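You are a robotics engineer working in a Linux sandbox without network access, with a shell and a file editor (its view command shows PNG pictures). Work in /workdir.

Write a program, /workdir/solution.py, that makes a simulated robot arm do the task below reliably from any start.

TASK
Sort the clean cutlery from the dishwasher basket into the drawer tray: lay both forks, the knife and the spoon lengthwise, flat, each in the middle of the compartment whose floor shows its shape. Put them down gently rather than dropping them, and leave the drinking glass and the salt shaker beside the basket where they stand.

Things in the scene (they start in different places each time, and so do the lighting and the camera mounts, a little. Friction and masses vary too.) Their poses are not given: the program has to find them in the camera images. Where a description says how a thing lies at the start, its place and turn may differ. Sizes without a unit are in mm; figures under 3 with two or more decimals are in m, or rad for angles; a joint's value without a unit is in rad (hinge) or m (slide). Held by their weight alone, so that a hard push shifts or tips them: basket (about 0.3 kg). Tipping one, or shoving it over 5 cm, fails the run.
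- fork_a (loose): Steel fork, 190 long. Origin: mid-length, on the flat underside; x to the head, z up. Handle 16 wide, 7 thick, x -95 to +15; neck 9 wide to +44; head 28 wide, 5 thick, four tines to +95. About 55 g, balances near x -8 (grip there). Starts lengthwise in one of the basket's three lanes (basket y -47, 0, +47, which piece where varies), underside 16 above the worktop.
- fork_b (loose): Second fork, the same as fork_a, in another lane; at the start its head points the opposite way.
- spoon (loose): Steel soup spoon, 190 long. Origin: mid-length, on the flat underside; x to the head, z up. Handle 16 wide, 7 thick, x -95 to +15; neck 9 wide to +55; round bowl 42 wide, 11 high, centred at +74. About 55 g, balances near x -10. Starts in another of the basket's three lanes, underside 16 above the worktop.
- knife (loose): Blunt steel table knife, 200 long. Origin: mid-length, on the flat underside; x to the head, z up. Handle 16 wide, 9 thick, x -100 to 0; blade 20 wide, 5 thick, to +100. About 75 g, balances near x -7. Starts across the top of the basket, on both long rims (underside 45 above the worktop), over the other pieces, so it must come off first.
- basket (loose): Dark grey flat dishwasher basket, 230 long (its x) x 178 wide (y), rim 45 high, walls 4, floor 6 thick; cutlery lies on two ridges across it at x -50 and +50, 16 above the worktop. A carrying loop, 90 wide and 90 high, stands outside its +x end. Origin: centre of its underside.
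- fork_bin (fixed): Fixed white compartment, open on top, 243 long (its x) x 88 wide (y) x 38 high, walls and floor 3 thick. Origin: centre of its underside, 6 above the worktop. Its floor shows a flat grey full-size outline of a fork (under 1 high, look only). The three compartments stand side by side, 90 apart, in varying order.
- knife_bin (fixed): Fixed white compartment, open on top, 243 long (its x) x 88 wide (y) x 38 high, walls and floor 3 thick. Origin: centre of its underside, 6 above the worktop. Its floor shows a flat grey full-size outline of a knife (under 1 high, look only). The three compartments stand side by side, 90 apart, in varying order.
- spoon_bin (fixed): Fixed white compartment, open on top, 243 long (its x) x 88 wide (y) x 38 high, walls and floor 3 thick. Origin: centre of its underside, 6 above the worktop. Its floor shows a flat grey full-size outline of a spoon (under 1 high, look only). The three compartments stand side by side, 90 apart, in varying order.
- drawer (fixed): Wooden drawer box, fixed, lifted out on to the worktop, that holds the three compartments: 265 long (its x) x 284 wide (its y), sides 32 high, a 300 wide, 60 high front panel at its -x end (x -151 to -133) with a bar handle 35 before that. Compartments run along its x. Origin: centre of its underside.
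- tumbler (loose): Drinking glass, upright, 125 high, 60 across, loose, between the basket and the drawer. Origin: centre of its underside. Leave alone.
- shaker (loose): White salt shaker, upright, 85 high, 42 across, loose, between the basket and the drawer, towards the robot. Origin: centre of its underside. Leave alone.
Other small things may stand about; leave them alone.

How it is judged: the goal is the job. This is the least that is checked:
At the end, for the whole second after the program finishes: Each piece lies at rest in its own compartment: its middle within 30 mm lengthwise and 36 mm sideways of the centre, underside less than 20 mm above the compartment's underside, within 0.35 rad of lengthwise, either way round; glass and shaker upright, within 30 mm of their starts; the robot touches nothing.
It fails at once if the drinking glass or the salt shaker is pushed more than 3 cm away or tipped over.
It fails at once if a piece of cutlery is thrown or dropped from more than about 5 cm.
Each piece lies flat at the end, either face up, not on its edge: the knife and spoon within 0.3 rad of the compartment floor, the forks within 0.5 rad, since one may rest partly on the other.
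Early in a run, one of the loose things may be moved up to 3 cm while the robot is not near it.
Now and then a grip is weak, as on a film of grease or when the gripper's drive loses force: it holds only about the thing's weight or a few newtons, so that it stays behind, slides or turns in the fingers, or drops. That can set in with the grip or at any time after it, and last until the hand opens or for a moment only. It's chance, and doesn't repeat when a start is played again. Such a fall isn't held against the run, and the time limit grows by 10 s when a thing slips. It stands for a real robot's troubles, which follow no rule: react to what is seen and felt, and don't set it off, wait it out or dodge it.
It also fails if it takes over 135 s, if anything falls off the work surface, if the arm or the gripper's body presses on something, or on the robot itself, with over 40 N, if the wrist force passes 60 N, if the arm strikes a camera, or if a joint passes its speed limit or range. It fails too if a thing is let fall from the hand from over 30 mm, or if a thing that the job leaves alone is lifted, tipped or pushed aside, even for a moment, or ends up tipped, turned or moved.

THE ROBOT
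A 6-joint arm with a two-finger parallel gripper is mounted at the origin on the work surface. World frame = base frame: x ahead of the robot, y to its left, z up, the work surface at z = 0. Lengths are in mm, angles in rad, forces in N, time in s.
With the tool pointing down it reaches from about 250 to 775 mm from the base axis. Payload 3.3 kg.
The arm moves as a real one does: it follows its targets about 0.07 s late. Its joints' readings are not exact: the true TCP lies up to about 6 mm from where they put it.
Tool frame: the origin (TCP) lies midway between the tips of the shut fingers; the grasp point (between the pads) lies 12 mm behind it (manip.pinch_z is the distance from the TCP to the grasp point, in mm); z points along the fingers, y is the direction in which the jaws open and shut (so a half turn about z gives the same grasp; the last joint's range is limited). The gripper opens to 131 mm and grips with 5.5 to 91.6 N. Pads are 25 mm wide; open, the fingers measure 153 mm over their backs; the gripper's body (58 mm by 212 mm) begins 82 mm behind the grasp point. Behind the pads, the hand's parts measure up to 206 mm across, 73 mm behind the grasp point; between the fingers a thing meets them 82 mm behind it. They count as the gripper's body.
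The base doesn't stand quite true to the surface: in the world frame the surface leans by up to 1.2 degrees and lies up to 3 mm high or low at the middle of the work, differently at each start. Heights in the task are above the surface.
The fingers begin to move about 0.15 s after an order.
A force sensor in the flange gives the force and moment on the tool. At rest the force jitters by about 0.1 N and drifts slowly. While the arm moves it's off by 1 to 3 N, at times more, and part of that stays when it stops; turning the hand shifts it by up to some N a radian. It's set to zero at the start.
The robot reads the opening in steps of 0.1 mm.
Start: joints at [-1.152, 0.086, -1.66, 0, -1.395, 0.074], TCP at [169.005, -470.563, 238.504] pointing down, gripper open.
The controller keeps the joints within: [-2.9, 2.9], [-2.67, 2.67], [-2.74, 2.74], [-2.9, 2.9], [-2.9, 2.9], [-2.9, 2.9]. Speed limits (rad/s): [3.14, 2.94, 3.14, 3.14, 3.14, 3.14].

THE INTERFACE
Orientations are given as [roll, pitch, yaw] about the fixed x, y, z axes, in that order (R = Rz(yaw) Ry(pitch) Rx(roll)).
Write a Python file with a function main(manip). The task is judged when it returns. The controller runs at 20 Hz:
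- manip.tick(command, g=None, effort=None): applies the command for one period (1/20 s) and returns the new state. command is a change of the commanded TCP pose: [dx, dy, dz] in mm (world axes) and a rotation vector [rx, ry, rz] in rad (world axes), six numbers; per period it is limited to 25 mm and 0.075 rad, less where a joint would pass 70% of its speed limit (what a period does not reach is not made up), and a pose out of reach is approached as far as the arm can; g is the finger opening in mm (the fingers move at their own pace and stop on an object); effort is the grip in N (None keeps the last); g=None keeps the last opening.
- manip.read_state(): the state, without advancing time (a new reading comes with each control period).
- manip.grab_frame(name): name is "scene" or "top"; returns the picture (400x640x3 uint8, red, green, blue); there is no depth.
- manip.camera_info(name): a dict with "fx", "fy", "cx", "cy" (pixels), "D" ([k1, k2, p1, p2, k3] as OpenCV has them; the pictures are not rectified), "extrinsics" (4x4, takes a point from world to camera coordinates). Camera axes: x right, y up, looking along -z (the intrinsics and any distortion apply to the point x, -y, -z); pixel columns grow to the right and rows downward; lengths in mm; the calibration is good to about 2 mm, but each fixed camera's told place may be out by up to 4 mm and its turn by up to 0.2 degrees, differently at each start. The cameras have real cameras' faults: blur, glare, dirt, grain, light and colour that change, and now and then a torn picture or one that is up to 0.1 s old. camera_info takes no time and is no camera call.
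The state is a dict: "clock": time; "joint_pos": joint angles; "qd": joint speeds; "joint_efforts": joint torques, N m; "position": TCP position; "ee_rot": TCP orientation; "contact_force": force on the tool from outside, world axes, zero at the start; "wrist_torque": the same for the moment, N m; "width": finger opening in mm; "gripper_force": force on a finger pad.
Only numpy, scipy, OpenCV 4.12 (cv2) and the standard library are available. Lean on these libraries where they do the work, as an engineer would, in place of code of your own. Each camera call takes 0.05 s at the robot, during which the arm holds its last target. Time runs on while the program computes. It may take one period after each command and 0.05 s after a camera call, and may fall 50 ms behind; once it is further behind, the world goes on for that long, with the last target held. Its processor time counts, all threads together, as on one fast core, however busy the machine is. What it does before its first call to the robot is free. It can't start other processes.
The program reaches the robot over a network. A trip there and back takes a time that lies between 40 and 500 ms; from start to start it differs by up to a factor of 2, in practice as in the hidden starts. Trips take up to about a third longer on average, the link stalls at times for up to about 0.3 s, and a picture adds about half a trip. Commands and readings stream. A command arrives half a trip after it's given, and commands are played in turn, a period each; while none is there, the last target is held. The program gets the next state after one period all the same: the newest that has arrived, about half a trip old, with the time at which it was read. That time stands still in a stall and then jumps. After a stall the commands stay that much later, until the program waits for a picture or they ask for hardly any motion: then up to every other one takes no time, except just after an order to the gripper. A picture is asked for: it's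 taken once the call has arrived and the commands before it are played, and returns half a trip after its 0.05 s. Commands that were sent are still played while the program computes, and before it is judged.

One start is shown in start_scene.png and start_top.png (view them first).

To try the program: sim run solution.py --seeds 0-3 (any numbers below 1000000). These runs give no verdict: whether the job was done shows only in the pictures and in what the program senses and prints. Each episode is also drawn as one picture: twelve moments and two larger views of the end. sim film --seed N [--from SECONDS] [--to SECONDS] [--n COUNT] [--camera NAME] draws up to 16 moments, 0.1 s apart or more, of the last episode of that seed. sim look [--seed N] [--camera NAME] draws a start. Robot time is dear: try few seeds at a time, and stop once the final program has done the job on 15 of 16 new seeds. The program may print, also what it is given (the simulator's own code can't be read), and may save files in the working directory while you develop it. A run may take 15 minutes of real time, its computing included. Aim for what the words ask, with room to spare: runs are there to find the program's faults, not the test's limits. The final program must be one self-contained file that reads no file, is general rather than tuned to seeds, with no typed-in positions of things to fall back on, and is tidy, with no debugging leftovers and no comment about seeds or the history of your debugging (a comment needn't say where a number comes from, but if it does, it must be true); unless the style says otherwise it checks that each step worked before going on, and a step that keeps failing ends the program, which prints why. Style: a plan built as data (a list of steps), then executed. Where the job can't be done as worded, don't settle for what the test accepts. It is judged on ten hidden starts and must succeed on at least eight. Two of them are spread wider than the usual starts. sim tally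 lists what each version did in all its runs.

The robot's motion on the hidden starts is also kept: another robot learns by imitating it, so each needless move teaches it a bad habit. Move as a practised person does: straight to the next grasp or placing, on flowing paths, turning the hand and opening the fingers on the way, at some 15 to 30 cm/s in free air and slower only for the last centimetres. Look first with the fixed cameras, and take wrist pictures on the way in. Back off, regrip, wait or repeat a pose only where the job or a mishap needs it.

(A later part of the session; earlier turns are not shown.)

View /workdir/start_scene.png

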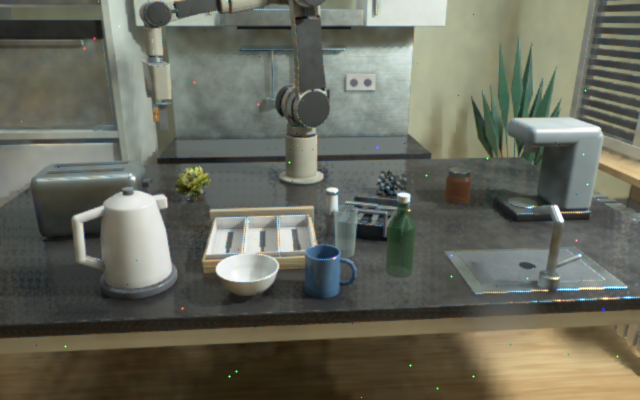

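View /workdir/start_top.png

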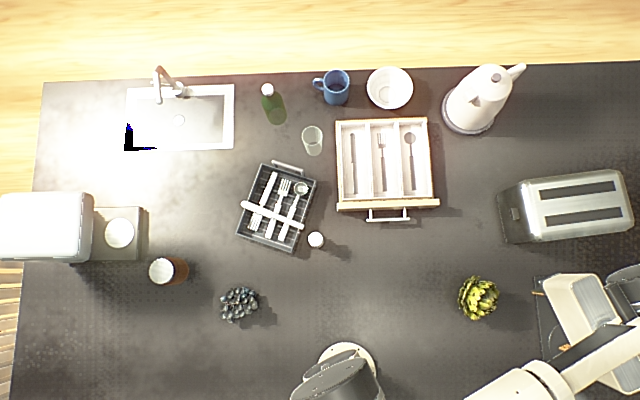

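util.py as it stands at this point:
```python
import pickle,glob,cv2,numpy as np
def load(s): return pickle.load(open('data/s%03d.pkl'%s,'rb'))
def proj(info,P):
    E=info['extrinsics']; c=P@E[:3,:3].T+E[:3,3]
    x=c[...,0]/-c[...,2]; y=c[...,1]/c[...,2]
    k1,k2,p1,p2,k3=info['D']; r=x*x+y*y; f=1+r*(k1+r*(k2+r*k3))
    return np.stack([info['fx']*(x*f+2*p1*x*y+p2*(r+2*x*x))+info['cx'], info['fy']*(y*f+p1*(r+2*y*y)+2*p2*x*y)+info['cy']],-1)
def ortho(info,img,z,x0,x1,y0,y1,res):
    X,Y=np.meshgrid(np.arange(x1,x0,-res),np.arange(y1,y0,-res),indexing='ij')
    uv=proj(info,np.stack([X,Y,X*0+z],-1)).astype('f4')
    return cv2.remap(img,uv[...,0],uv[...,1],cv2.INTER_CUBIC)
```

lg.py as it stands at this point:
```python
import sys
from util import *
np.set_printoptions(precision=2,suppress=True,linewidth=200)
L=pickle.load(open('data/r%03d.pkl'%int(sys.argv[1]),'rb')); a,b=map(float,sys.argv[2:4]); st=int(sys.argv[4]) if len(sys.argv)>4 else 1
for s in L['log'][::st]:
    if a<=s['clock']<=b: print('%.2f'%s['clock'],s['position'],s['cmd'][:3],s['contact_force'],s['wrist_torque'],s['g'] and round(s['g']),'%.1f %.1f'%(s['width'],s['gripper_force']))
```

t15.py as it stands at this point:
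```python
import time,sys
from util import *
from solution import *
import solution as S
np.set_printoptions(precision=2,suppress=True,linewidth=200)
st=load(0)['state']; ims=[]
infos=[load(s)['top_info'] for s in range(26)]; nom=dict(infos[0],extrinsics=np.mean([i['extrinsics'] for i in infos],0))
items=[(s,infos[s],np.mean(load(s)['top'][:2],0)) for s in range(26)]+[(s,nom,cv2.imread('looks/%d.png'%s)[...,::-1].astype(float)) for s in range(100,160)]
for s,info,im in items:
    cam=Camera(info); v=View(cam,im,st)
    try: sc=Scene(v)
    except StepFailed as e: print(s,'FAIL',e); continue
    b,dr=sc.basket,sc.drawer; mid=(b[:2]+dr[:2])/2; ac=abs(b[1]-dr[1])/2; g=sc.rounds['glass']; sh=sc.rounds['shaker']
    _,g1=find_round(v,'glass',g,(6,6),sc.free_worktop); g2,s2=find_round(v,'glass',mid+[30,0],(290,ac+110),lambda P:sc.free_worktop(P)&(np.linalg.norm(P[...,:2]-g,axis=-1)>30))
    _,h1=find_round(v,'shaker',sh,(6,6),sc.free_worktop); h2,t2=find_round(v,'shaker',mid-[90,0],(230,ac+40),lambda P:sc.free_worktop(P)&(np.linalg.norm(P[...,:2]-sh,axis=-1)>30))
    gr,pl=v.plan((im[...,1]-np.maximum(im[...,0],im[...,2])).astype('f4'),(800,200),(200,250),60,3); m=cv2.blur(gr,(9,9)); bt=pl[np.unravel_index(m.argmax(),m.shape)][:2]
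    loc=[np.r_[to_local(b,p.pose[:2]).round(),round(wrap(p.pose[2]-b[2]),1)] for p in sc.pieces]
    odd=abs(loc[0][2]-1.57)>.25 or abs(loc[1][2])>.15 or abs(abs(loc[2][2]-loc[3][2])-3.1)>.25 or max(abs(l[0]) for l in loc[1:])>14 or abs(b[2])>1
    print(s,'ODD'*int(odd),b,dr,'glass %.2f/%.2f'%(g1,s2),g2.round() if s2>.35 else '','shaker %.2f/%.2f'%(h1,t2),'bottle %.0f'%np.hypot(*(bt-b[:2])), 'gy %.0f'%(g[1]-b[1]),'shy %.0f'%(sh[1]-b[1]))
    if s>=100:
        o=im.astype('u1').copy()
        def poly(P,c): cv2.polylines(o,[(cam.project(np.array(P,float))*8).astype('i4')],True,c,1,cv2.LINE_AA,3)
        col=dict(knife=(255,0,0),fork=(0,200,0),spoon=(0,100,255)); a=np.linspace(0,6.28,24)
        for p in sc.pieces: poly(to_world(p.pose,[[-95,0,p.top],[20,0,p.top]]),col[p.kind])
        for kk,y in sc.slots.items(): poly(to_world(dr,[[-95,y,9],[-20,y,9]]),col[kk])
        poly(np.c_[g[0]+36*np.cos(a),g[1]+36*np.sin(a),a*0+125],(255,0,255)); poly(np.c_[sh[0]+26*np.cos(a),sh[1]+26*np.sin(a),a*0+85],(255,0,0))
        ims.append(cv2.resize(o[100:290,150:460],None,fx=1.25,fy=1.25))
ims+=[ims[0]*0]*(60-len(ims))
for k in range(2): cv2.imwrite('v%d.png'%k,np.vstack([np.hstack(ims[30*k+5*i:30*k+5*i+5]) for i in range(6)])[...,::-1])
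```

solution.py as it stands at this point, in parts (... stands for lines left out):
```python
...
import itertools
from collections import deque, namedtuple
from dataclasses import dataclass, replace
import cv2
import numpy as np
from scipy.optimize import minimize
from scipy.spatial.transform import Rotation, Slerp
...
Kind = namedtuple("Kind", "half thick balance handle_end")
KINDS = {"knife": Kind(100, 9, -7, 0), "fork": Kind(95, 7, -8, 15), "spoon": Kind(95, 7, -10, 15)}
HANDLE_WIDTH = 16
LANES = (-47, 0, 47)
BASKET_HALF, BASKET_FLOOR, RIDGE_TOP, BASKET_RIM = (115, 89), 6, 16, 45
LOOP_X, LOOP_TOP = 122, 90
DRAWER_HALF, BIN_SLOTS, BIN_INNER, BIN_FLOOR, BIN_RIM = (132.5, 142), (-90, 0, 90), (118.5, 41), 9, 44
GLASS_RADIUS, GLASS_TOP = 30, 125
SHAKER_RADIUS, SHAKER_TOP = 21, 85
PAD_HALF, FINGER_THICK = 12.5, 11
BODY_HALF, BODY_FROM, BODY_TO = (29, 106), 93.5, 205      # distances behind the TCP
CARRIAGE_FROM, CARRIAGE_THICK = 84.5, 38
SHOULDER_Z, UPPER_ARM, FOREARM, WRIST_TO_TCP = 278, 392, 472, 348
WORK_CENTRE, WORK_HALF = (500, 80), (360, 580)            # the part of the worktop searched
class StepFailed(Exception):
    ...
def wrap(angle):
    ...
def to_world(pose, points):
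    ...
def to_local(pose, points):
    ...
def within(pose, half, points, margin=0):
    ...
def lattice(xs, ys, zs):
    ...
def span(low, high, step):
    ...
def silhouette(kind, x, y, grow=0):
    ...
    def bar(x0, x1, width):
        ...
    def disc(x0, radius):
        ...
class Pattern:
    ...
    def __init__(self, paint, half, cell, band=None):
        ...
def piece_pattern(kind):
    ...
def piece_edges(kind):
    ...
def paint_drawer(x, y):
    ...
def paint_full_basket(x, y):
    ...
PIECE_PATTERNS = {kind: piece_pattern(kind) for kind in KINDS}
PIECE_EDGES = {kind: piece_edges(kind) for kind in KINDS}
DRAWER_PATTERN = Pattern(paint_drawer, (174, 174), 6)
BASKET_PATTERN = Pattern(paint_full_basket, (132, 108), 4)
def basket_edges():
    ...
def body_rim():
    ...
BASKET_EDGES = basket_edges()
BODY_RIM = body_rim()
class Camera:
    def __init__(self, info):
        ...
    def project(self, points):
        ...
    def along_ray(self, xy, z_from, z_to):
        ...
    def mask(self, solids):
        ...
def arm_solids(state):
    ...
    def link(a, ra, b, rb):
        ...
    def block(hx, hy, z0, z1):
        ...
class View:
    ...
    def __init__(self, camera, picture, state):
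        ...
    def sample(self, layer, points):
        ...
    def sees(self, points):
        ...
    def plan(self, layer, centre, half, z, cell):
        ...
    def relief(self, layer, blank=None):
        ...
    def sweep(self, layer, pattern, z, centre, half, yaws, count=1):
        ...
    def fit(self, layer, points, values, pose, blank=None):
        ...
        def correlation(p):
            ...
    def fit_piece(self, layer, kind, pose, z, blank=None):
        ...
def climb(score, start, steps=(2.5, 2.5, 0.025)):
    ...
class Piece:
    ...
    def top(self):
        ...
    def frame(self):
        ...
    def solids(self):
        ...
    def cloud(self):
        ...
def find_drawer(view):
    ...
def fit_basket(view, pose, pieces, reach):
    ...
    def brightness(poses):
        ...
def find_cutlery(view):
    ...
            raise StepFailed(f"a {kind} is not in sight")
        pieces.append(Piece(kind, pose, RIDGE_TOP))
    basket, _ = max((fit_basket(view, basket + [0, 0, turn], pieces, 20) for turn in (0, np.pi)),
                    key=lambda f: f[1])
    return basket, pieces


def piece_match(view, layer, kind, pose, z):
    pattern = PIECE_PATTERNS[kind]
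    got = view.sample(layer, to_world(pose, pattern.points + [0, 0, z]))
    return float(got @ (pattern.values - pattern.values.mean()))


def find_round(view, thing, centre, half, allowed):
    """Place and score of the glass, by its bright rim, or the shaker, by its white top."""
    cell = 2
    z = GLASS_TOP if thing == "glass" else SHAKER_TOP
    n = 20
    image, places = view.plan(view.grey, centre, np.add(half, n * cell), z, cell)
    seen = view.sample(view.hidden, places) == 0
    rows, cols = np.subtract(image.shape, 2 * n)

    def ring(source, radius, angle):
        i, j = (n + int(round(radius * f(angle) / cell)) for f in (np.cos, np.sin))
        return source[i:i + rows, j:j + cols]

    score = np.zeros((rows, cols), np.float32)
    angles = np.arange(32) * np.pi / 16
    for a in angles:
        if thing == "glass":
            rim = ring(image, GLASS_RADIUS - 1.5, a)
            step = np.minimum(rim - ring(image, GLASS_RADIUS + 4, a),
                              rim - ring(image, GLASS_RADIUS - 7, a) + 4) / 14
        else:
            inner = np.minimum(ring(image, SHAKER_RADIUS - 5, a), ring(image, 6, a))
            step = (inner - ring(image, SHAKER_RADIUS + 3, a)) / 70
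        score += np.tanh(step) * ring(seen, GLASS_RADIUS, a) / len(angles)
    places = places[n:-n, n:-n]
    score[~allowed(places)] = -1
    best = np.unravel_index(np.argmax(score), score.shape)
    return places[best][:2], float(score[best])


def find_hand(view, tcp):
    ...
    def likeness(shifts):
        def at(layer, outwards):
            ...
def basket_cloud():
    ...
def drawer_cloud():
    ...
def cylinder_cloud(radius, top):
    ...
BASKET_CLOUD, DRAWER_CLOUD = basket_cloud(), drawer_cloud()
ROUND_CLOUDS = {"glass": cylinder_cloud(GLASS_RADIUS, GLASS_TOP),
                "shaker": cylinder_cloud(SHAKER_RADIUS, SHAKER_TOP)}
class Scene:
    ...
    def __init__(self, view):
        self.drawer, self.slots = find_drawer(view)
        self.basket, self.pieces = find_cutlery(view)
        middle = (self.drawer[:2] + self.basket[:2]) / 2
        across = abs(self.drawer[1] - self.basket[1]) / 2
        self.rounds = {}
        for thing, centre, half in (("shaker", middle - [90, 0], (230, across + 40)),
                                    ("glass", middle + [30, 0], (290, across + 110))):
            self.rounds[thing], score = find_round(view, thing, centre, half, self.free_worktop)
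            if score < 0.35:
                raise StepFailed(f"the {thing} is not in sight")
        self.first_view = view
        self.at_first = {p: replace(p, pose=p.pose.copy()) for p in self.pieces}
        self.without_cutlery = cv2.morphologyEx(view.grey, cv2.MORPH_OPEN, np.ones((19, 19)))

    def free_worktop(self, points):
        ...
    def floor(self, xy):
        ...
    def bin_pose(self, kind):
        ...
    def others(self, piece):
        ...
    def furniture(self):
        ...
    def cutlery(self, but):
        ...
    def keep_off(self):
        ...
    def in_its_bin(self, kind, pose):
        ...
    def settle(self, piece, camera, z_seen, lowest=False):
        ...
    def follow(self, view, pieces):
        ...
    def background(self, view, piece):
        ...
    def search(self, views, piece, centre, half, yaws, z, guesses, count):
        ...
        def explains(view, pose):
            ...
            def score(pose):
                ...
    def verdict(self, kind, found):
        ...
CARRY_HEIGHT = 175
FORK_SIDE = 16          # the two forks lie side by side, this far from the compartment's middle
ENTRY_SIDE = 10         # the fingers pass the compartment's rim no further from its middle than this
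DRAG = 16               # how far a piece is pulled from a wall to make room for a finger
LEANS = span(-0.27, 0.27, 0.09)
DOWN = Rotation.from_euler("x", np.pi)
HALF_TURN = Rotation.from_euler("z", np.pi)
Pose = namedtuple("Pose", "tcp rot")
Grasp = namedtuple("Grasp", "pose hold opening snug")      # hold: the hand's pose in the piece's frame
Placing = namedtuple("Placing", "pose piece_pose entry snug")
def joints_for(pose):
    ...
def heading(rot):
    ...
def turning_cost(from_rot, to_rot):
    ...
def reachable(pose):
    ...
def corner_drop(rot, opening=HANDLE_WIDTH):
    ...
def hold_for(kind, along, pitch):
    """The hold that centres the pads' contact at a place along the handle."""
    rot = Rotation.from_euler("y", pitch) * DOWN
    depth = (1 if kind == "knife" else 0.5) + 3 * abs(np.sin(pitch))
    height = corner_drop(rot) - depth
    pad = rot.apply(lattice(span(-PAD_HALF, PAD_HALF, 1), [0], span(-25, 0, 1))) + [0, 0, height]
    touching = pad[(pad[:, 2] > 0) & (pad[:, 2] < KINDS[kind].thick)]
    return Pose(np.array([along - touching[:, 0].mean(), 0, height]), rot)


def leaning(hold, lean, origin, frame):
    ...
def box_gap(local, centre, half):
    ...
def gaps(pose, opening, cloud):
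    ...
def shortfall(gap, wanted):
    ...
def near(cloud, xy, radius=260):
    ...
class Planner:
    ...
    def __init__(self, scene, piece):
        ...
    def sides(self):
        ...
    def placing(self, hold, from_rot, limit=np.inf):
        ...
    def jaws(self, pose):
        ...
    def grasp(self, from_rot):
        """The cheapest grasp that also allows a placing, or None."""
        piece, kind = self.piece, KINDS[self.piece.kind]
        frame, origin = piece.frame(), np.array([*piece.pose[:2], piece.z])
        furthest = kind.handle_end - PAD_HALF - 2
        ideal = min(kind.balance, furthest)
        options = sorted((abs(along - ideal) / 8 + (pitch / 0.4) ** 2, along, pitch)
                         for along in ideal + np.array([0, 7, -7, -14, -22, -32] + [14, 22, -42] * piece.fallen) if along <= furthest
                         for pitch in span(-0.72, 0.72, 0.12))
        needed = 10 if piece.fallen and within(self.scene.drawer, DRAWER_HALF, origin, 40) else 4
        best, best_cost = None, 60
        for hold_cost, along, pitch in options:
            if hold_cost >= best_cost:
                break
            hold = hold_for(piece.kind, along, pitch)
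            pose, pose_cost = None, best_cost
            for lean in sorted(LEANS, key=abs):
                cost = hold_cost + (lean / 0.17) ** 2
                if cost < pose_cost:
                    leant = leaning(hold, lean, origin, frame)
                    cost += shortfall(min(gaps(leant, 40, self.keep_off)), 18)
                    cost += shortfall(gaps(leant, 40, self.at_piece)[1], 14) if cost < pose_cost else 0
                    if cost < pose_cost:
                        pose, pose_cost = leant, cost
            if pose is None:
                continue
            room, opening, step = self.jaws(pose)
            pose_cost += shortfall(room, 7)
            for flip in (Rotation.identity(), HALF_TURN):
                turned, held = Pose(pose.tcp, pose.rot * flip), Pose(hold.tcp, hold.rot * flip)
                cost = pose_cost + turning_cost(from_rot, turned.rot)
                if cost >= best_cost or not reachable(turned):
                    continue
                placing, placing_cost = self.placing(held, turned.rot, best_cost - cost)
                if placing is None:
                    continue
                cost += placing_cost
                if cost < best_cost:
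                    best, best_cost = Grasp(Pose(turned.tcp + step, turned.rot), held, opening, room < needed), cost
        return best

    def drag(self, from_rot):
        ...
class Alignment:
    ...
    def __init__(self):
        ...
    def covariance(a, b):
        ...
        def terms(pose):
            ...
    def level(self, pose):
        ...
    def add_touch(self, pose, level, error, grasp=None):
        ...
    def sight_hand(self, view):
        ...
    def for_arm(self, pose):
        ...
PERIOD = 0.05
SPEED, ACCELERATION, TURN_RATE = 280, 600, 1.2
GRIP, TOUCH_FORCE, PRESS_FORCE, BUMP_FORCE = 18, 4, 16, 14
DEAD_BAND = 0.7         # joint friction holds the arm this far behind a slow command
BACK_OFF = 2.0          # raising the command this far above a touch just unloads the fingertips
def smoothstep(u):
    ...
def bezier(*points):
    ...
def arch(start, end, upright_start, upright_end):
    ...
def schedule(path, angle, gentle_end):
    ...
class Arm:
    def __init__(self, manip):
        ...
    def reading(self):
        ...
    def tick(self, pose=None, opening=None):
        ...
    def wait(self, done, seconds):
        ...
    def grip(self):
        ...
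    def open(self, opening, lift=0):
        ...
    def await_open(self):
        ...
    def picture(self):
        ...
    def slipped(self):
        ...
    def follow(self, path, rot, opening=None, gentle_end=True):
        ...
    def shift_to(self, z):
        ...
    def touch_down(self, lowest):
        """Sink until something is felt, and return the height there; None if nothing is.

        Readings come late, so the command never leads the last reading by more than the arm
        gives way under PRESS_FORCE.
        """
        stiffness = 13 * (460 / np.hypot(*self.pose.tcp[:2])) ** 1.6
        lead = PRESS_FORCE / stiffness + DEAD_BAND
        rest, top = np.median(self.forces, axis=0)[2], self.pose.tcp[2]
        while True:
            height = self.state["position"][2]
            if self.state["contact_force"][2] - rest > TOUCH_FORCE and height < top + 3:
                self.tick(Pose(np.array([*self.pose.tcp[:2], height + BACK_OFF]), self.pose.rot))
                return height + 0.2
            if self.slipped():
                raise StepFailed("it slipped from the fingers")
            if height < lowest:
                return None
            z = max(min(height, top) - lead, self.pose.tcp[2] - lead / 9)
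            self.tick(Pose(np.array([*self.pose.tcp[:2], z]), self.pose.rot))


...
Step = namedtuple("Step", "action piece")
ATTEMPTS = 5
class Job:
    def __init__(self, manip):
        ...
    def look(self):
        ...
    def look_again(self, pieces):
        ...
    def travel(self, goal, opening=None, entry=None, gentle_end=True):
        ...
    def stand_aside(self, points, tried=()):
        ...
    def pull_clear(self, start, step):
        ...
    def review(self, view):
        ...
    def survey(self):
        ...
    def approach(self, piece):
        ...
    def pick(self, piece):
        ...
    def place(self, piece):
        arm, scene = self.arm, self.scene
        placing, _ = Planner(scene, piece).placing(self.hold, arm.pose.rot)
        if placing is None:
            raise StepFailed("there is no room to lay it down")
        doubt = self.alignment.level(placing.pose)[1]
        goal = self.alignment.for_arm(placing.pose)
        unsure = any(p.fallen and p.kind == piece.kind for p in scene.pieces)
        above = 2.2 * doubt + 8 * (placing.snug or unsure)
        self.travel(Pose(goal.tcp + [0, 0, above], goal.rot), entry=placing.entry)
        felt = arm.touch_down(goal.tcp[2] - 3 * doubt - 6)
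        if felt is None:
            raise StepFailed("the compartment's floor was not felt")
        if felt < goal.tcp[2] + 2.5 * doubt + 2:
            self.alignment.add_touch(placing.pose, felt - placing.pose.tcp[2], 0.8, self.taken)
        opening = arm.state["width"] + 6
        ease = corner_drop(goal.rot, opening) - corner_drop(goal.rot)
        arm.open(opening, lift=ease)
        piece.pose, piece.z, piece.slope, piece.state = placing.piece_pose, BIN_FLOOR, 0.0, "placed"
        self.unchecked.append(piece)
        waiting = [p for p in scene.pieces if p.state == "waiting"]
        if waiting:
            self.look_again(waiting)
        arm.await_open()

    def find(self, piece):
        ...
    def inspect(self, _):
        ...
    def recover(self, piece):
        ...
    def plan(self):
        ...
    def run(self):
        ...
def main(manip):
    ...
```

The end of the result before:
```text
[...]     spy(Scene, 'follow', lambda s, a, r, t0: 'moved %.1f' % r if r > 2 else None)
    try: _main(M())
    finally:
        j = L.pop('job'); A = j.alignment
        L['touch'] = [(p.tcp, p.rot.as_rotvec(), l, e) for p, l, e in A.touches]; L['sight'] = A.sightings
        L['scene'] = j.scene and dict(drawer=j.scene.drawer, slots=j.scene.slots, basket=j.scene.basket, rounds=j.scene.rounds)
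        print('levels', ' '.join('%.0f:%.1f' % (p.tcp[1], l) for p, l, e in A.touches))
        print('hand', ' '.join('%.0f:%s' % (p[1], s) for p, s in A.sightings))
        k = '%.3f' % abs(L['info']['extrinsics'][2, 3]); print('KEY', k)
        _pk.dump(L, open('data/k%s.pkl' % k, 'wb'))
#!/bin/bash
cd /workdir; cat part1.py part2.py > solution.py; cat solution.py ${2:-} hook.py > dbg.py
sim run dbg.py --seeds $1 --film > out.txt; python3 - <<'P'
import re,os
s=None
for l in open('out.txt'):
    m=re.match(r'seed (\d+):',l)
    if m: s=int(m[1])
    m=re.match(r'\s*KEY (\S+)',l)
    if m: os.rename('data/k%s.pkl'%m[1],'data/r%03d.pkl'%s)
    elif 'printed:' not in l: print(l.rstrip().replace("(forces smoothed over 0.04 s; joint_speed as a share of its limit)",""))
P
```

```bash
cd /workdir && sed -n 698,716p part2.py; echo ......; sed -n 895,960p part2.py; python3 t15.py | awk '{print}' | cut -c1-170
```

```text
            cost = np.linalg.norm(place - here.tcp) / 3000
            if cost >= best_cost:
                break
            joints = joints_for(Pose(place, rot))
            if joints is not None and all(np.linalg.norm(place - p) > 100 for p in tried):
                arm, hand = arm_solids(dict(joint_pos=joints, position=place, ee_rot=rot.as_euler("xyz"), width=40))
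                cost += self.camera.mask(arm + hand)[pixels[:, 1], pixels[:, 0]].mean()
                if cost < best_cost:
                    best, best_cost = place, cost
        self.travel(Pose(best, rot), 38, gentle_end=False)

    def pull_clear(self, start, step):
        """Slide a piece sideways under the shut fingertips."""
        doubt = self.alignment.level(start)[1]
        goal = self.alignment.for_arm(start)
        self.travel(Pose(goal.tcp + [0, 0, 2.2 * doubt + 8], goal.rot), 0)
        felt = self.arm.touch_down(goal.tcp[2] - 3 * doubt - 8)
        if felt is not None:
            pressed = np.array([*goal.tcp[:2], felt])
......
        self.survey()
        steps = self.plan()
        failures = dict.fromkeys([None, *self.scene.pieces], 0)
        while steps:
            action, piece = steps.pop(0)
            if piece and piece.state == "placed":
                continue
            try:
                action(piece)
            except StepFailed as failure:
                message = f"{action.__name__} {piece.kind if piece else 'drawer'}: {failure}"
                failures[piece] += 1
                if failures[piece] >= ATTEMPTS:
                    raise StepFailed(message) from None
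                print(f"{message}; trying again")
                steps = (self.recover(piece) if piece else [Step(action, piece)]) + steps
            while self.amiss and not self.arm.holding:
                self.amiss.pop().state = "lost"
            for lost in self.scene.pieces:
                if lost.state == "lost" and not self.arm.holding and Step(self.find, lost) not in steps:
                    failures[lost] += 1
                    if failures[lost] >= ATTEMPTS:
                        raise StepFailed(f"the {lost.kind} keeps ending up in the wrong place")
                    print(f"the {lost.kind} is not where it should be; looking for it")
                    steps = self.recover(lost) + [s for s in steps if s.piece] + [Step(self.inspect, None)]


def main(manip):
    try:
        Job(manip).run()
    except StepFailed as failure:
        print(f"Stopped: {failure}")
    else:
        print("All four pieces are in the drawer.")
0  [483.89 379.85  -0.11] [446.91 -92.57   0.03] glass 0.68/0.19  shaker 0.91/0.25 bottle 434 gy -238 shy -256
1  [473.15 345.16   0.52] [ 650.09 -117.48    0.06] glass 0.91/0.30  shaker 0.94/0.39 bottle 401 gy -225 shy -221
2  [436.48 260.68  -0.13] [ 594.82 -109.54   -0.04] glass 0.70/0.24  shaker 0.97/0.31 bottle 400 gy -167 shy -153
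3  [513.85 284.9   -0.07] [ 611.49 -106.18    0.1 ] glass 0.80/0.16  shaker 0.98/0.30 bottle 314 gy -174 shy -214
4  [505.81 181.7   -0.08] [ 552.3 -126.1    0. ] glass 0.77/0.21  shaker 0.99/0.21 bottle 329 gy 60 shy -152
5  [490.59 272.58   0.15] [516.33 -60.06   0.05] glass 0.93/0.22  shaker 0.95/0.25 bottle 353 gy -114 shy -70
6  [475.15 259.45   0.36] [634.73 -89.87   0.07] glass 0.61/0.23  shaker 0.97/0.51 bottle 372 gy -151 shy -185
7  [501.66 393.68   0.17] [477.1  -80.78   0.01] glass 0.82/0.17  shaker 0.97/0.38 bottle 399 gy -245 shy -255
8  [479.34 399.89   0.36] [ 577.58 -136.81   -0.11] glass 0.75/0.21  shaker 0.98/0.41 bottle 388 gy -318 shy -302
9  [542.99 167.75  -0.34] [ 598.2  -141.15    0.09] glass 0.92/0.25  shaker 0.95/0.28 bottle 309 gy -114 shy -62
10  [583.88 192.97  -0.42] [ 495.07 -117.6    -0.04] glass 0.67/0.18  shaker 0.97/0.40 bottle 243 gy -203 shy -107
11  [585.43 209.64  -0.69] [ 443.76 -185.4     0.03] glass 0.67/0.19  shaker 0.70/0.23 bottle 279 gy -150 shy -76
12  [476.3  407.5    0.29] [ 492.61 -129.8    -0.11] glass 0.88/0.70 [266. 391.] shaker 0.97/0.40 bottle 416 gy -339 shy -269
13  [523.35 193.89  -0.36] [ 604.17 -167.11    0.12] glass 0.73/0.22  shaker 0.97/0.28 bottle 351 gy -140 shy -116
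14  [494.23 248.67   0.04] [540.37 -47.95  -0.1 ] glass 0.86/0.20  shaker 0.97/0.27 bottle 354 gy -92 shy -174
15  [508.   214.05  -0.14] [ 577.89 -121.89    0.07] glass 0.86/0.22  shaker 0.97/0.27 bottle 395 gy -80 shy -148
16  [448.16 194.27   0.07] [511.16 -98.7   -0.08] glass 0.86/0.20  shaker 0.98/0.28 bottle 343 gy -82 shy -158
17  [592.38 275.31  -0.3 ] [ 481.13 -136.42    0.1 ] glass 0.69/0.22  shaker 0.98/0.44 bottle 256 gy -174 shy -204
18  [454.71 236.37  -0.07] [613.21 -93.04   0.1 ] glass 0.93/0.17  shaker 0.94/0.24 bottle 369 gy -53 shy -171
19  [446.88 350.84   0.3 ] [470.01  -7.26   0.08] glass 0.68/0.24  shaker 0.97/0.25 bottle 338 gy -273 shy -151
20  [444.09 271.36  -0.2 ] [ 576.55 -161.23    0.05] glass 0.78/0.17  shaker 0.98/0.31 bottle 412 gy -146 shy -172
21  [537.85 324.57   0.08] [ 554.63 -192.61   -0.05] glass 0.86/0.23  shaker 0.97/0.45 bottle 348 gy -193 shy -175
22  [607.41 213.29  -0.07] [ 521.72 -214.27   -0.02] glass 0.58/0.20  shaker 0.89/0.46 bottle 283 gy -164 shy -90
23  [466.73 340.19  -0.06] [500.4  -24.06   0.11] glass 0.59/0.16  shaker 0.97/0.31 bottle 389 gy -358 shy -178
24  [475.34 352.29  -0.15] [ 607.91 -103.35   -0.1 ] glass 0.82/0.20  shaker 0.98/0.50 bottle 347 gy -224 shy -276
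25  [454.76 333.98   0.27] [ 636.71 -139.53    0.01] glass 0.85/0.17  shaker 0.98/0.49 bottle 432 gy -205 shy -205
100  [507.53 279.12  -0.01] [594.81 -80.59   0.12] glass 0.64/0.19  shaker 0.96/0.43 bottle 368 gy -158 shy -158
101  [599.97 258.38   0.37] [ 561.26 -120.86    0.09] glass 0.78/0.27  shaker 0.97/0.36 bottle 265 gy -168 shy -140
102  [461.07 376.24  -0.23] [454.72 -66.54   0.06] glass 0.71/0.19  shaker 0.97/0.26 bottle 399 gy -241 shy -235
103  [481.03 363.48   0.49] [535.35 -26.6    0.  ] glass 0.88/0.16  shaker 0.95/0.24 bottle 333 gy -183 shy -159
104  [517.34 253.66  -0.32] [ 609.2  -100.83    0.12] glass 0.80/0.21  shaker 0.98/0.27 bottle 332 gy -159 shy -141
105  [438.05 245.82  -0.19] [ 454.11 -180.78   -0.03] glass 0.82/0.16  shaker 0.94/0.34 bottle 413 gy -187 shy -171
106  [573.33 191.    -0.16] [ 470.62 -193.04   -0.06] glass 0.81/0.17  shaker 0.97/0.21 bottle 232 gy -126 shy -74
107  [616.7  240.51  -0.25] [ 529.28 -228.9     0.07] glass 0.60/0.19  shaker 0.92/0.43 bottle 222 gy -147 shy -97
108  [526.45 362.48   0.37] [ 551.37 -118.35    0.05] glass 0.88/0.19  shaker 0.97/0.31 bottle 293 gy -262 shy -276
109  [493.05 377.65   0.28] [ 450.31 -204.82    0.08] glass 0.87/0.17  shaker 0.95/0.25 bottle 425 gy -297 shy -233
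110  [528.62 310.96  -0.03] [ 480.05 -212.26   -0.01] glass 0.81/0.17  shaker 0.95/0.25 bottle 298 gy -192 shy -254
111  [547.02 192.75   0.13] [ 444.91 -218.45    0.13] glass 0.58/0.22  shaker 0.97/0.46 bottle 276 gy -184 shy -102
112  [423.68 387.62  -0.01] [ 446.63 -149.24   -0.11] glass 0.63/0.25  shaker 0.96/0.31 bottle 419 gy -272 shy -294
113  [489.88 224.71  -0.31] [ 653.03 -132.88   -0.05] glass 0.77/0.29  shaker 0.98/0.29 bottle 314 gy -93 shy -159
114  [612.23 234.65   0.27] [ 525.15 -164.02   -0.06] glass 0.77/0.19  shaker 0.98/0.32 bottle 273 gy -203 shy -147
115  [551.54 296.61   0.51] [526.8  -24.19   0.12] glass 0.70/0.24  shaker 0.96/0.24 bottle 363 gy -128 shy -46
116  [410.61 433.05   0.56] [460.65 -25.4   -0.07] glass 0.50/0.29  shaker 0.75/0.30 bottle 272 gy 109 shy -243
117  [452.63 347.57   0.41] [442.54 -43.89  -0.08] glass 0.84/0.25  shaker 0.95/0.30 bottle 354 gy -190 shy -126
118  [572.57 268.77   0.2 ] [651.81 -97.88   0.07] glass 0.74/0.16  shaker 0.90/0.37 bottle 294 gy -145 shy -153
119  [482.75 365.07   0.4 ] [553.58 -99.88   0.14] glass 0.80/0.16  shaker 0.91/0.44 bottle 364 gy -236 shy -280
120  [472.27 256.72   0.1 ] [577.38 -58.92   0.12] glass 0.81/0.24  shaker 0.98/0.20 bottle 319 gy -4 shy -150
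121  [553.49 265.55   0.19] [ 426.42 -150.83    0.03] glass 0.66/0.20  shaker 0.98/0.48 bottle 325 gy -180 shy -182
122  [473.49 297.59   0.37] [ 602.68 -105.13    0.12] glass 0.72/0.21  shaker 0.97/0.37 bottle 382 gy -159 shy -217
123  [558.81 242.93  -0.11] [ 459.18 -123.19   -0.11] glass 0.83/0.22  shaker 0.98/0.25 bottle 232 gy -157 shy -165
124  [509.77 286.77  -0.09] [ 456.62 -166.67   -0.03] glass 0.82/0.16  shaker 0.98/0.29 bottle 293 gy -225 shy -201
125  [466.21 206.94  -0.08] [620.09 -85.91   0.02] glass 0.79/0.16  shaker 0.97/0.25 bottle 388 gy -50 shy -160
126  [500.4 231.   -0. ] [ 494.8  -211.98   -0.02] glass 0.66/0.14  shaker 0.89/0.39 bottle 330 gy -145 shy -139
127  [430.72 244.16   0.51] [ 486.26 -124.58    0.11] glass 0.70/0.26  shaker 0.96/0.21 bottle 304 gy -106 shy -150
128  [465.78 401.67   0.6 ] [ 558.55 -187.11   -0.04] glass 0.68/0.28  shaker 0.97/0.41 bottle 366 gy -288 shy -252
129  [405.15 331.24   0.26] [581.35 -37.16   0.11] glass 0.63/0.22  shaker 0.86/0.44 bottle 430 gy -136 shy -156
130  [451.85 256.66   0.24] [427.63 -53.81  -0.03] glass 0.44/0.20  shaker 0.97/0.21 bottle 373 gy -263 shy -71
131  [450.14 199.54  -0.32] [ 611.81 -195.94    0.08] glass 0.81/0.23  shaker 0.99/0.25 bottle 383 gy -112 shy -154
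132  [499.13 287.65  -0.05] [573.77 -38.41   0.04] glass 0.79/0.22  shaker 0.98/0.31 bottle 326 gy -105 shy -195
133  [495.47 274.48  -0.24] [ 428.12 -142.45   -0.06] glass 0.48/0.23  shaker 0.94/0.54 bottle 396 gy -220 shy -148
134  [521.07 375.26   0.32] [577.75 -86.51  -0.02] glass 0.78/0.29  shaker 0.98/0.46 bottle 300 gy -253 shy -225
135  [424.47 153.52   0.44] [ 633.82 -112.67    0.09] glass 0.93/0.17  shaker 0.98/0.23 bottle 379 gy 75 shy -187
136  [532.11 389.06   0.3 ] [ 587.26 -201.79   -0.05] glass 0.86/0.20  shaker 0.98/0.51 bottle 357 gy -239 shy -311
137  [470.26 293.45   0.21] [631.42 -97.82  -0.04] glass 0.89/0.18  shaker 0.96/0.34 bottle 391 gy -172 shy -182
138  [526.75 354.46   0.26] [ 483.94 -173.11   -0.08] glass 0.51/0.23  shaker 0.94/0.59 bottle 276 gy -196 shy -202
139  [581.98 269.2   -0.4 ] [ 612.02 -153.12    0.08] glass 0.51/0.21  shaker 0.97/0.56 bottle 245 gy -203 shy -143
140 ODD [488.9  436.47   0.27] [512.27  20.86   0.08] glass 0.87/0.15  shaker 0.97/0.33 bottle 371 gy -182 shy -222
141  [480.67 316.66   0.28] [572.02 -97.4    0.1 ] glass 0.83/0.23  shaker 0.96/0.41 bottle 405 gy -205 shy -225
142  [448.64 360.97   0.47] [ 556.43 -108.41    0.12] glass 0.80/0.22  shaker 0.97/0.27 bottle 379 gy -253 shy -265
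143  [514.69 294.44   0.08] [ 512.95 -159.76    0.04] glass 0.71/0.25  shaker 0.98/0.38 bottle 245 gy -235 shy -213
144  [475.37 228.12  -0.15] [ 617.93 -151.99    0.07] glass 0.80/0.28  shaker 0.97/0.26 bottle 385 gy -166 shy -162
145  [557.1  168.35  -0.26] [ 477.6  -128.56    0.06] glass 0.80/0.15  shaker 0.98/0.25 bottle 251 gy 72 shy -78
146  [503.56 177.48  -0.25] [ 542.89 -144.53    0.2 ] glass 0.86/0.20  shaker 0.98/0.32 bottle 313 gy -139 shy -87
147  [576.9  217.29  -0.18] [ 512.3  -229.54   -0.03] glass 0.73/0.15  shaker 0.98/0.26 bottle 263 gy -169 shy -105
148  [499.59 188.46   0.06] [ 509.51 -197.14    0.03] glass 0.77/0.19  shaker 0.98/0.27 bottle 265 gy -165 shy -135
149  [532.05 165.58   0.22] [ 544.9  -227.61   -0.08] glass 0.83/0.21  shaker 0.98/0.24 bottle 279 gy -155 shy -57
150  [501.41 379.72  -0.26] [629.91 -26.82  -0.08] glass 0.79/0.20  shaker 0.95/0.39 bottle 337 gy -199 shy -233
151  [455.75 193.02  -0.01] [ 450.28 -226.99   -0.08] glass 0.57/0.24  shaker 0.95/0.27 bottle 392 gy -68 shy -142
152  [583.38 261.06  -0.4 ] [637.36 -71.51   0.1 ] glass 0.93/0.20  shaker 0.89/0.31 bottle 308 gy -134 shy -226
153  [536.28 340.77   0.48] [601.05 -51.65   0.07] glass 0.80/0.22  shaker 0.97/0.35 bottle 315 gy -192 shy -196
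154  [399.85 382.3   -0.14] [504.6  -34.78   0.1 ] glass 0.73/0.19  shaker 0.90/0.42 bottle 432 gy -133 shy -223
155 ODD [483.04 393.07   0.06] [ 430.4 -125.3   -0. ] glass 0.87/0.21  shaker 0.97/0.27 bottle 373 gy -257 shy -245
156  [467.51 334.92  -0.  ] [ 577.55 -119.2     0.13] glass 0.70/0.27  shaker 0.91/0.47 bottle 350 gy -233 shy -237
157  [444.7  321.39   0.15] [519.48 -20.59  -0.1 ] glass 0.63/0.18  shaker 0.89/0.57 bottle 415 gy -87 shy -209
158  [475.88 256.74   0.34] [ 494.27 -200.59   -0.02] glass 0.75/0.16  shaker 0.97/0.19 bottle 325 gy -183 shy -175
159  [453.26 299.54   0.21] [ 646.55 -122.      0.1 ] glass 0.53/0.20  shaker 0.95/0.45 bottle 335 gy -171 shy -211
```

```bash
cd /workdir && cat > t16.py <<'E'
from util import *
from solution import *
np.set_printoptions(precision=2,suppress=True,linewidth=200)
st=load(0)['state']; ims=[]
infos=[load(s)['top_info'] for s in range(26)]; nom=dict(infos[0],extrinsics=np.mean([i['extrinsics'] for i in infos],0))
for s in (116,140,155,12,130,133):
    im=cv2.imread('looks/%d.png'%s)[...,::-1].astype(float) if s>99 else np.mean(load(s)['top'][:2],0)
    cam=Camera(nom if s>99 else infos[s]); v=View(cam,im,st); sc=Scene(v); b=sc.basket
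    print(s,[(p.kind,np.r_[to_local(b,p.pose[:2]).round(),round(wrap(p.pose[2]-b[2]),2)]) for p in sc.pieces], sc.rounds)
    o=cv2.resize(im.astype('u1'),None,fx=2,fy=2,interpolation=cv2.INTER_CUBIC)
    ims.append(o[160:640,220:900])
cv2.imwrite('v.png',np.vstack([np.hstack(ims[:3]),np.hstack(ims[3:])])[...,::-1])
E
python3 t16.py
```

View /workdir/v.png

```text
116 [('knife', array([ 8.  , -1.  ,  1.62])), ('spoon', array([-12.  ,  -1.  ,  -0.03])), ('fork', array([ -5.  , -49.  ,   3.12])), ('fork', array([ 3.  , 48.  ,  0.01]))] {'shaker': array([419.63, 189.82]), 'glass': array([275.63, 541.82])}
140 [('knife', array([-49.  ,  -8.  ,   1.63])), ('spoon', array([-12.  ,  -2.  ,   0.02])), ('fork', array([ -3.  , -52.  ,  -0.04])), ('fork', array([-15. ,  45. ,   3.1]))] {'shaker': array([352.58, 214.66]), 'glass': array([508.58, 254.66])}
155 [('knife', array([-45.  ,  -4.  ,   1.68])), ('spoon', array([ -2.  , -48.  ,   0.04])), ('fork', array([-3.  , -1.  ,  0.05])), ('fork', array([-16.  ,  48.  ,   3.14]))] {'shaker': array([444.72, 147.89]), 'glass': array([532.72, 135.89])}
12 [('knife', array([51.  , -2.  ,  1.62])), ('spoon', array([-4.  , 46.  ,  0.01])), ('fork', array([ -3.  , -48.  ,  -0.04])), ('fork', array([8.  , 1.  , 3.14]))] {'shaker': array([378.45, 138.85]), 'glass': array([524.45,  68.85])}
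130 [('knife', array([-19.  ,   3.  ,   1.49])), ('spoon', array([  6.  , -46.  ,   0.02])), ('fork', array([ 4., -1., -0.])), ('fork', array([ 4.  , 47.  ,  3.14]))] {'shaker': array([299.74, 185.42]), 'glass': array([657.74,  -6.58])}
133 [('knife', array([-46.  ,   1.  ,   1.63])), ('spoon', array([  3.  , -47.  ,   0.03])), ('fork', array([ 2.  , -0.  ,  0.04])), ('fork', array([-7.  , 46.  , -3.14]))] {'shaker': array([409.79, 126.02]), 'glass': array([539.79,  54.02])}
```

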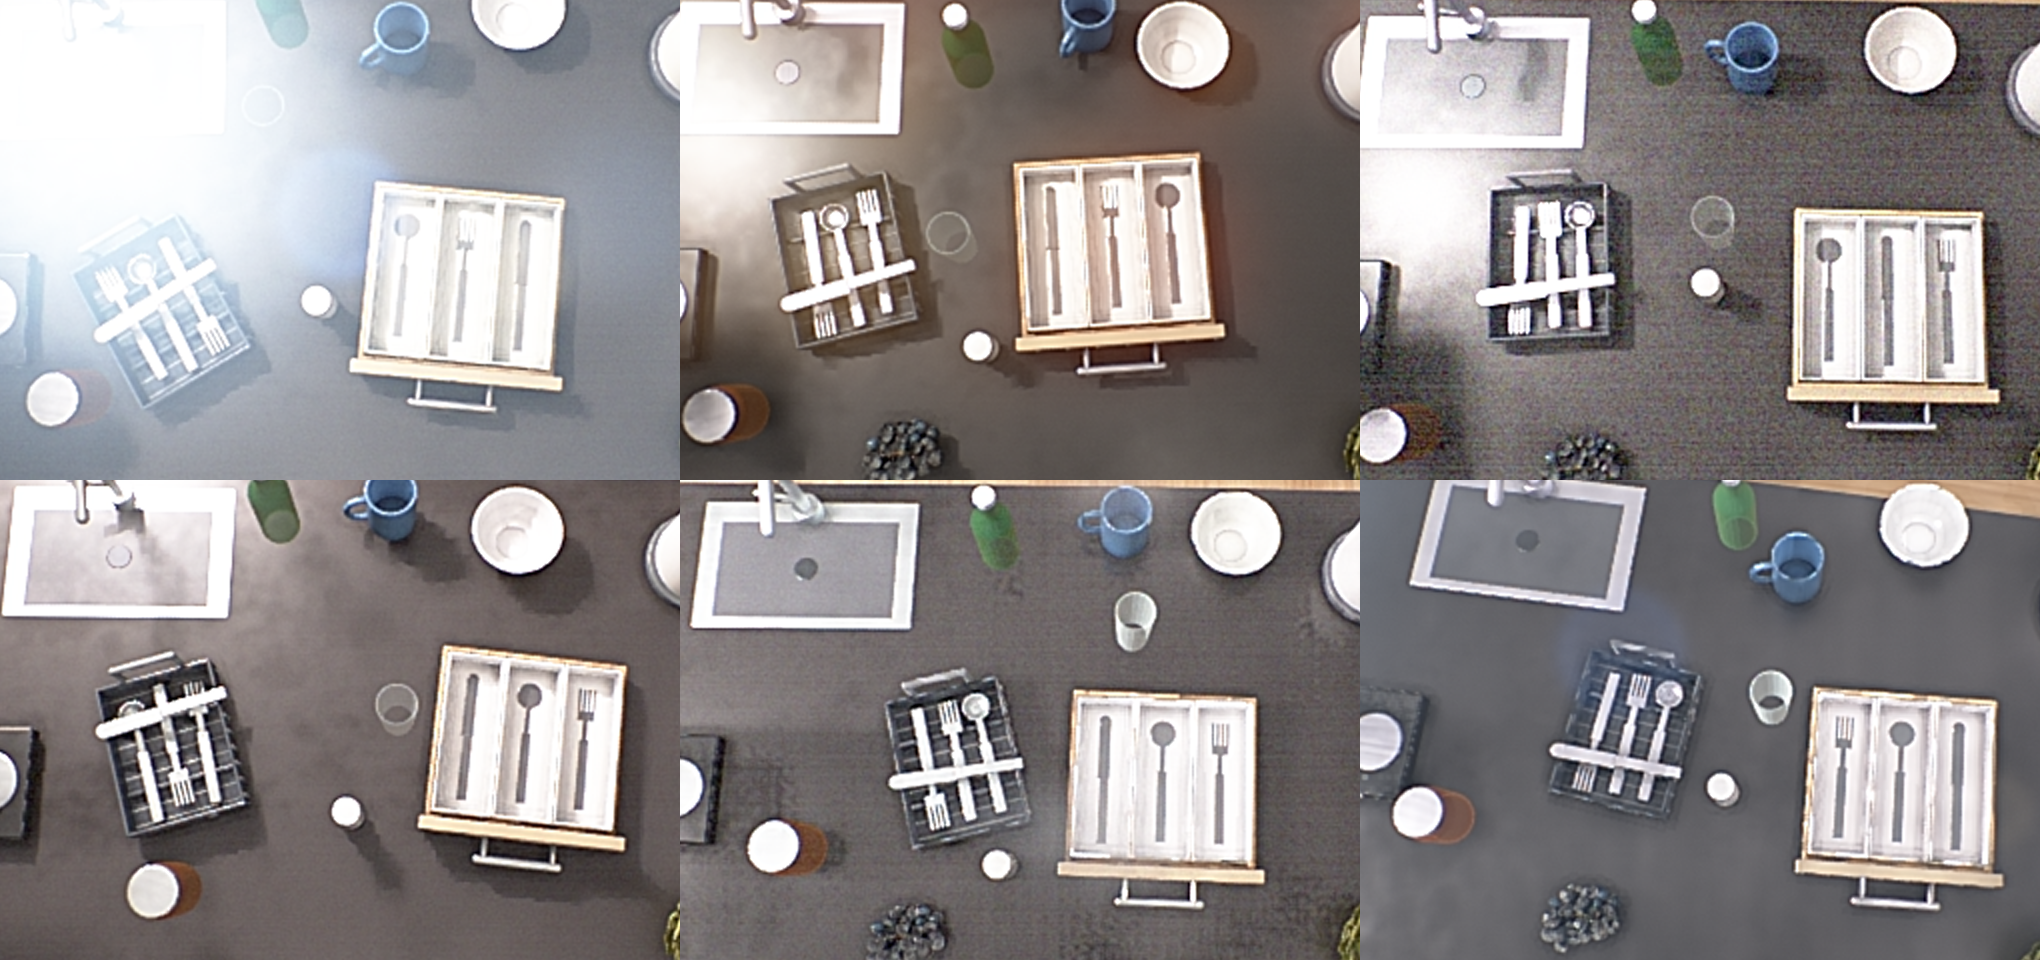

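```bash
cd /workdir && cat > e30.py <<'E'
from ed import F
f=F('part1.py')
f.rep('''    places = places[n:-n, n:-n]
''','''    if thing == "glass":        # a white lid of the same size is bright all over; a glass is not
        darkest = cv2.erode(image, cv2.getStructuringElement(cv2.MORPH_ELLIPSE, (25, 25)))
        around = np.median([ring(image, GLASS_RADIUS + 8, a) for a in angles[::4]], axis=0)
        score -= 0.4 * np.clip((ring(darkest, 0, 0) - around - 20) / 50, 0, 1)
    places = places[n:-n, n:-n]
''')
old=f.s[f.s.index('def piece_match'):f.s.index('def find_round')] if hasattr(f,'s') else None
f.save()
f=F('part2.py')
f.rep('(290, across + 110)','(330, across + 110)')
f.rep('''depth = (1 if kind == "knife" else 0.5) + 3 * abs(np.sin(pitch))''','''depth = 1.5 + 3 * abs(np.sin(pitch))''')
f.rep('kind.handle_end - PAD_HALF - 2','kind.handle_end - PAD_HALF - 4')
f.rep('''        above = 2.2 * doubt + 8 * (placing.snug or unsure)
''','''        hanging = 0.6 * self.alignment.level(self.taken[0])[1]      # how far it may reach below the fingertips
        above = 2.2 * np.hypot(doubt, hanging) + 8 * (placing.snug or unsure)
''')
f.rep('''        while True:
            height =''','''        for _ in range(int(20 / PERIOD)):
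            height =''')
f.rep('''            z = max(min(height, top) - lead, self.pose.tcp[2] - lead / 9)
            self.tick(Pose(np.array([*self.pose.tcp[:2], z]), self.pose.rot))
''','''            z = max(min(height, top) - lead, self.pose.tcp[2] - lead / 9)
            self.tick(Pose(np.array([*self.pose.tcp[:2], z]), self.pose.rot))
        raise StepFailed("the hand did not sink")
''')
f.save()
E
cat ed.py; python3 e30.py; cat part1.py part2.py > solution.py; sed -i 's/(290,ac+110)/(330,ac+110)/' t15.py; python3 t15.py | awk '{for(i=1;i<=NF;i++) if($i=="glass") printf "%s:%s  ", $1,$(i+1)}'; python3 t15.py | grep -E "^(116|12) |FAIL"; python3 lg.py 14 0 0.1 | head -3; grep -n "grasp\|touch" out.txt | head -40
```

```text
class F:
    def __init__(s,n): s.n=n; s.t=open(n).read()
    def rep(s,a,b):
        assert s.t.count(a)==1,(s.t.count(a),a); s.t=s.t.replace(a,b)
    def cut(s,a,b,c):
        i=s.t.index(a); j=s.t.index(b,i); s.t=s.t[:i]+c+s.t[j:]
    def save(s): open(s.n,'w').write(s.t)
0:0.68/0.20  1:0.91/0.30  2:0.70/0.24  3:0.80/0.19  4:0.77/0.21  5:0.93/0.22  6:0.61/0.23  7:0.82/0.17  8:0.75/0.21  9:0.92/0.25  10:0.67/0.18  11:0.67/0.19  12:0.88/0.30  13:0.73/0.22  14:0.86/0.20  15:0.86/0.22  16:0.86/0.20  17:0.69/0.22  18:0.93/0.17  19:0.68/0.24  20:0.78/0.23  21:0.86/0.23  22:0.58/0.20  23:0.59/0.17  24:0.82/0.20  25:0.85/0.23  100:0.64/0.19  101:0.78/0.27  102:0.71/0.19  103:0.88/0.16  104:0.80/0.21  105:0.82/0.17  106:0.81/0.17  107:0.60/0.19  108:0.88/0.19  109:0.87/0.17  110:0.81/0.20  111:0.58/0.22  112:0.63/0.25  113:0.77/0.29  114:0.77/0.25  115:0.70/0.27  116:is  117:0.84/0.25  118:0.74/0.16  119:0.80/0.16  120:0.81/0.24  121:0.66/0.20  122:0.72/0.21  123:0.83/0.22  124:0.82/0.17  125:0.79/0.16  126:0.66/0.14  127:0.70/0.26  128:0.68/0.19  129:0.63/0.22  130:0.44/0.20  131:0.81/0.23  132:0.79/0.22  133:0.48/0.23  134:0.78/0.29  135:0.93/0.17  136:0.86/0.20  137:0.89/0.18  138:0.51/0.23  139:0.51/0.21  140:0.87/0.16  141:0.83/0.23  142:0.80/0.22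  143:0.71/0.25  144:0.80/0.28  145:0.80/0.15  146:0.86/0.20  147:0.73/0.16  148:0.77/0.19  149:0.83/0.21  150:0.79/0.20  151:0.57/0.24  152:0.93/0.20  153:0.80/0.22  154:0.73/0.19  155:0.87/0.22  156:0.70/0.27  157:0.63/0.18  158:0.75/0.17  159:0.53/0.20  12  [476.3  407.5    0.29] [ 492.61 -129.8    -0.11] glass 0.88/0.30  shaker 0.97/0.40 bottle 416 gy -339 shy -269
116 FAIL the glass is not in sight
4:      1.5 grasp knife tcp [553.7 166.7  44. ] along -14 tilt 0.00 open 50 snug 0
5:      5.7 grasp knife tcp [553.7 166.7  44. ] along -14 tilt 0.00 open 50 snug 0
6:     15.4   touch 6.2 in 3.9s w 15.7
7:     16.6 grasp spoon tcp [522.2 195.3  15.5] along -10 tilt 0.00 open 35 snug 0
8:     23.1   touch 4.9 in 3.4s w 35.5
9:     29.0   touch 5.6 in 1.7s w 16.0
10:     30.2 grasp fork tcp [491.6 157.6  15.5] along -8 tilt 0.00 open 36 snug 0
11:     39.0   touch 4.1 in 1.7s w 15.7
12:     40.4 grasp fork tcp [538.9 237.2  15.5] along -8 tilt 0.00 open 36 snug 0
13:     49.7   touch 4.8 in 1.0s w 15.7
21:      1.3 grasp knife tcp [551.7 234.9  44. ] along -14 tilt 0.00 open 50 snug 0
22:      5.3 grasp knife tcp [551.7 234.9  44. ] along -14 tilt 0.00 open 50 snug 0
23:     12.4   touch 11.9 in 1.9s w 15.6
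24:     13.4 grasp spoon tcp [485.9 295.8  15.5] along -10 tilt 0.00 open 35 snug 0
25:     20.6   touch 1.9 in 3.8s w 35.1
26:     25.7   touch 7.2 in 1.2s w 15.9
27:     26.6 grasp fork tcp [506.4 203.3  15.5] along -8 tilt 0.00 open 36 snug 0
28:     34.0   touch 8.3 in 1.1s w 15.7
29:     35.0 grasp fork tcp [486.5 248.8  15.5] along -8 tilt 0.00 open 38 snug 0
30:     42.5   touch 8.2 in 0.8s w 15.7
38:      1.4 grasp knife tcp [510.7 202.   44. ] along -14 tilt 0.00 open 50 snug 0
39:      5.2 grasp knife tcp [510.7 202.   44. ] along -14 tilt 0.00 open 50 snug 0
40:     13.6   touch 5.3 in 2.9s w 15.7
41:     14.6 grasp spoon tcp [492.7 168.8  15.5] along -10 tilt 0.00 open 35 snug 0
42:     19.1   touch 3.6 in 1.9s w 35.6
43:     25.2   touch 0.8 in 1.8s w 15.7
44:     26.2 grasp fork tcp [499.4 216.9  15.5] along -8 tilt 0.00 open 36 snug 0
45:     34.3   touch 2.3 in 0.7s w 15.7
46:     35.4 grasp fork tcp [523.7 259.9  15.5] along -8 tilt 0.00 open 35 snug 0
47:     43.6   touch 2.6 in 0.8s w 15.7
55:      1.4 grasp knife tcp [409.4 175.6  44. ] along -14 tilt 0.00 open 50 snug 0
56:      5.1 grasp knife tcp [409.4 175.6  44. ] along -14 tilt 0.00 open 50 snug 0
57:     12.2   touch 10.8 in 2.1s w 15.9
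58:     13.2 grasp spoon tcp [427.6 239.7  15.5] along -10 tilt 0.00 open 35 snug 0
59:     19.1   touch 5.5 in 2.8s w 35.1
60:     24.6   touch 11.5 in 1.1s w 15.7
61:     25.7 grasp fork tcp [445.3 146.7  15.5] along -8 tilt 0.00 open 35 snug 0
62:     33.2   touch 10.5 in 0.9s w 15.7
63:     34.1 grasp fork tcp [447.  195.4  15.5] along -8 tilt 0.00 open 38 snug 0
64:     41.2   touch 10.4 in 0.9s w 15.7
```

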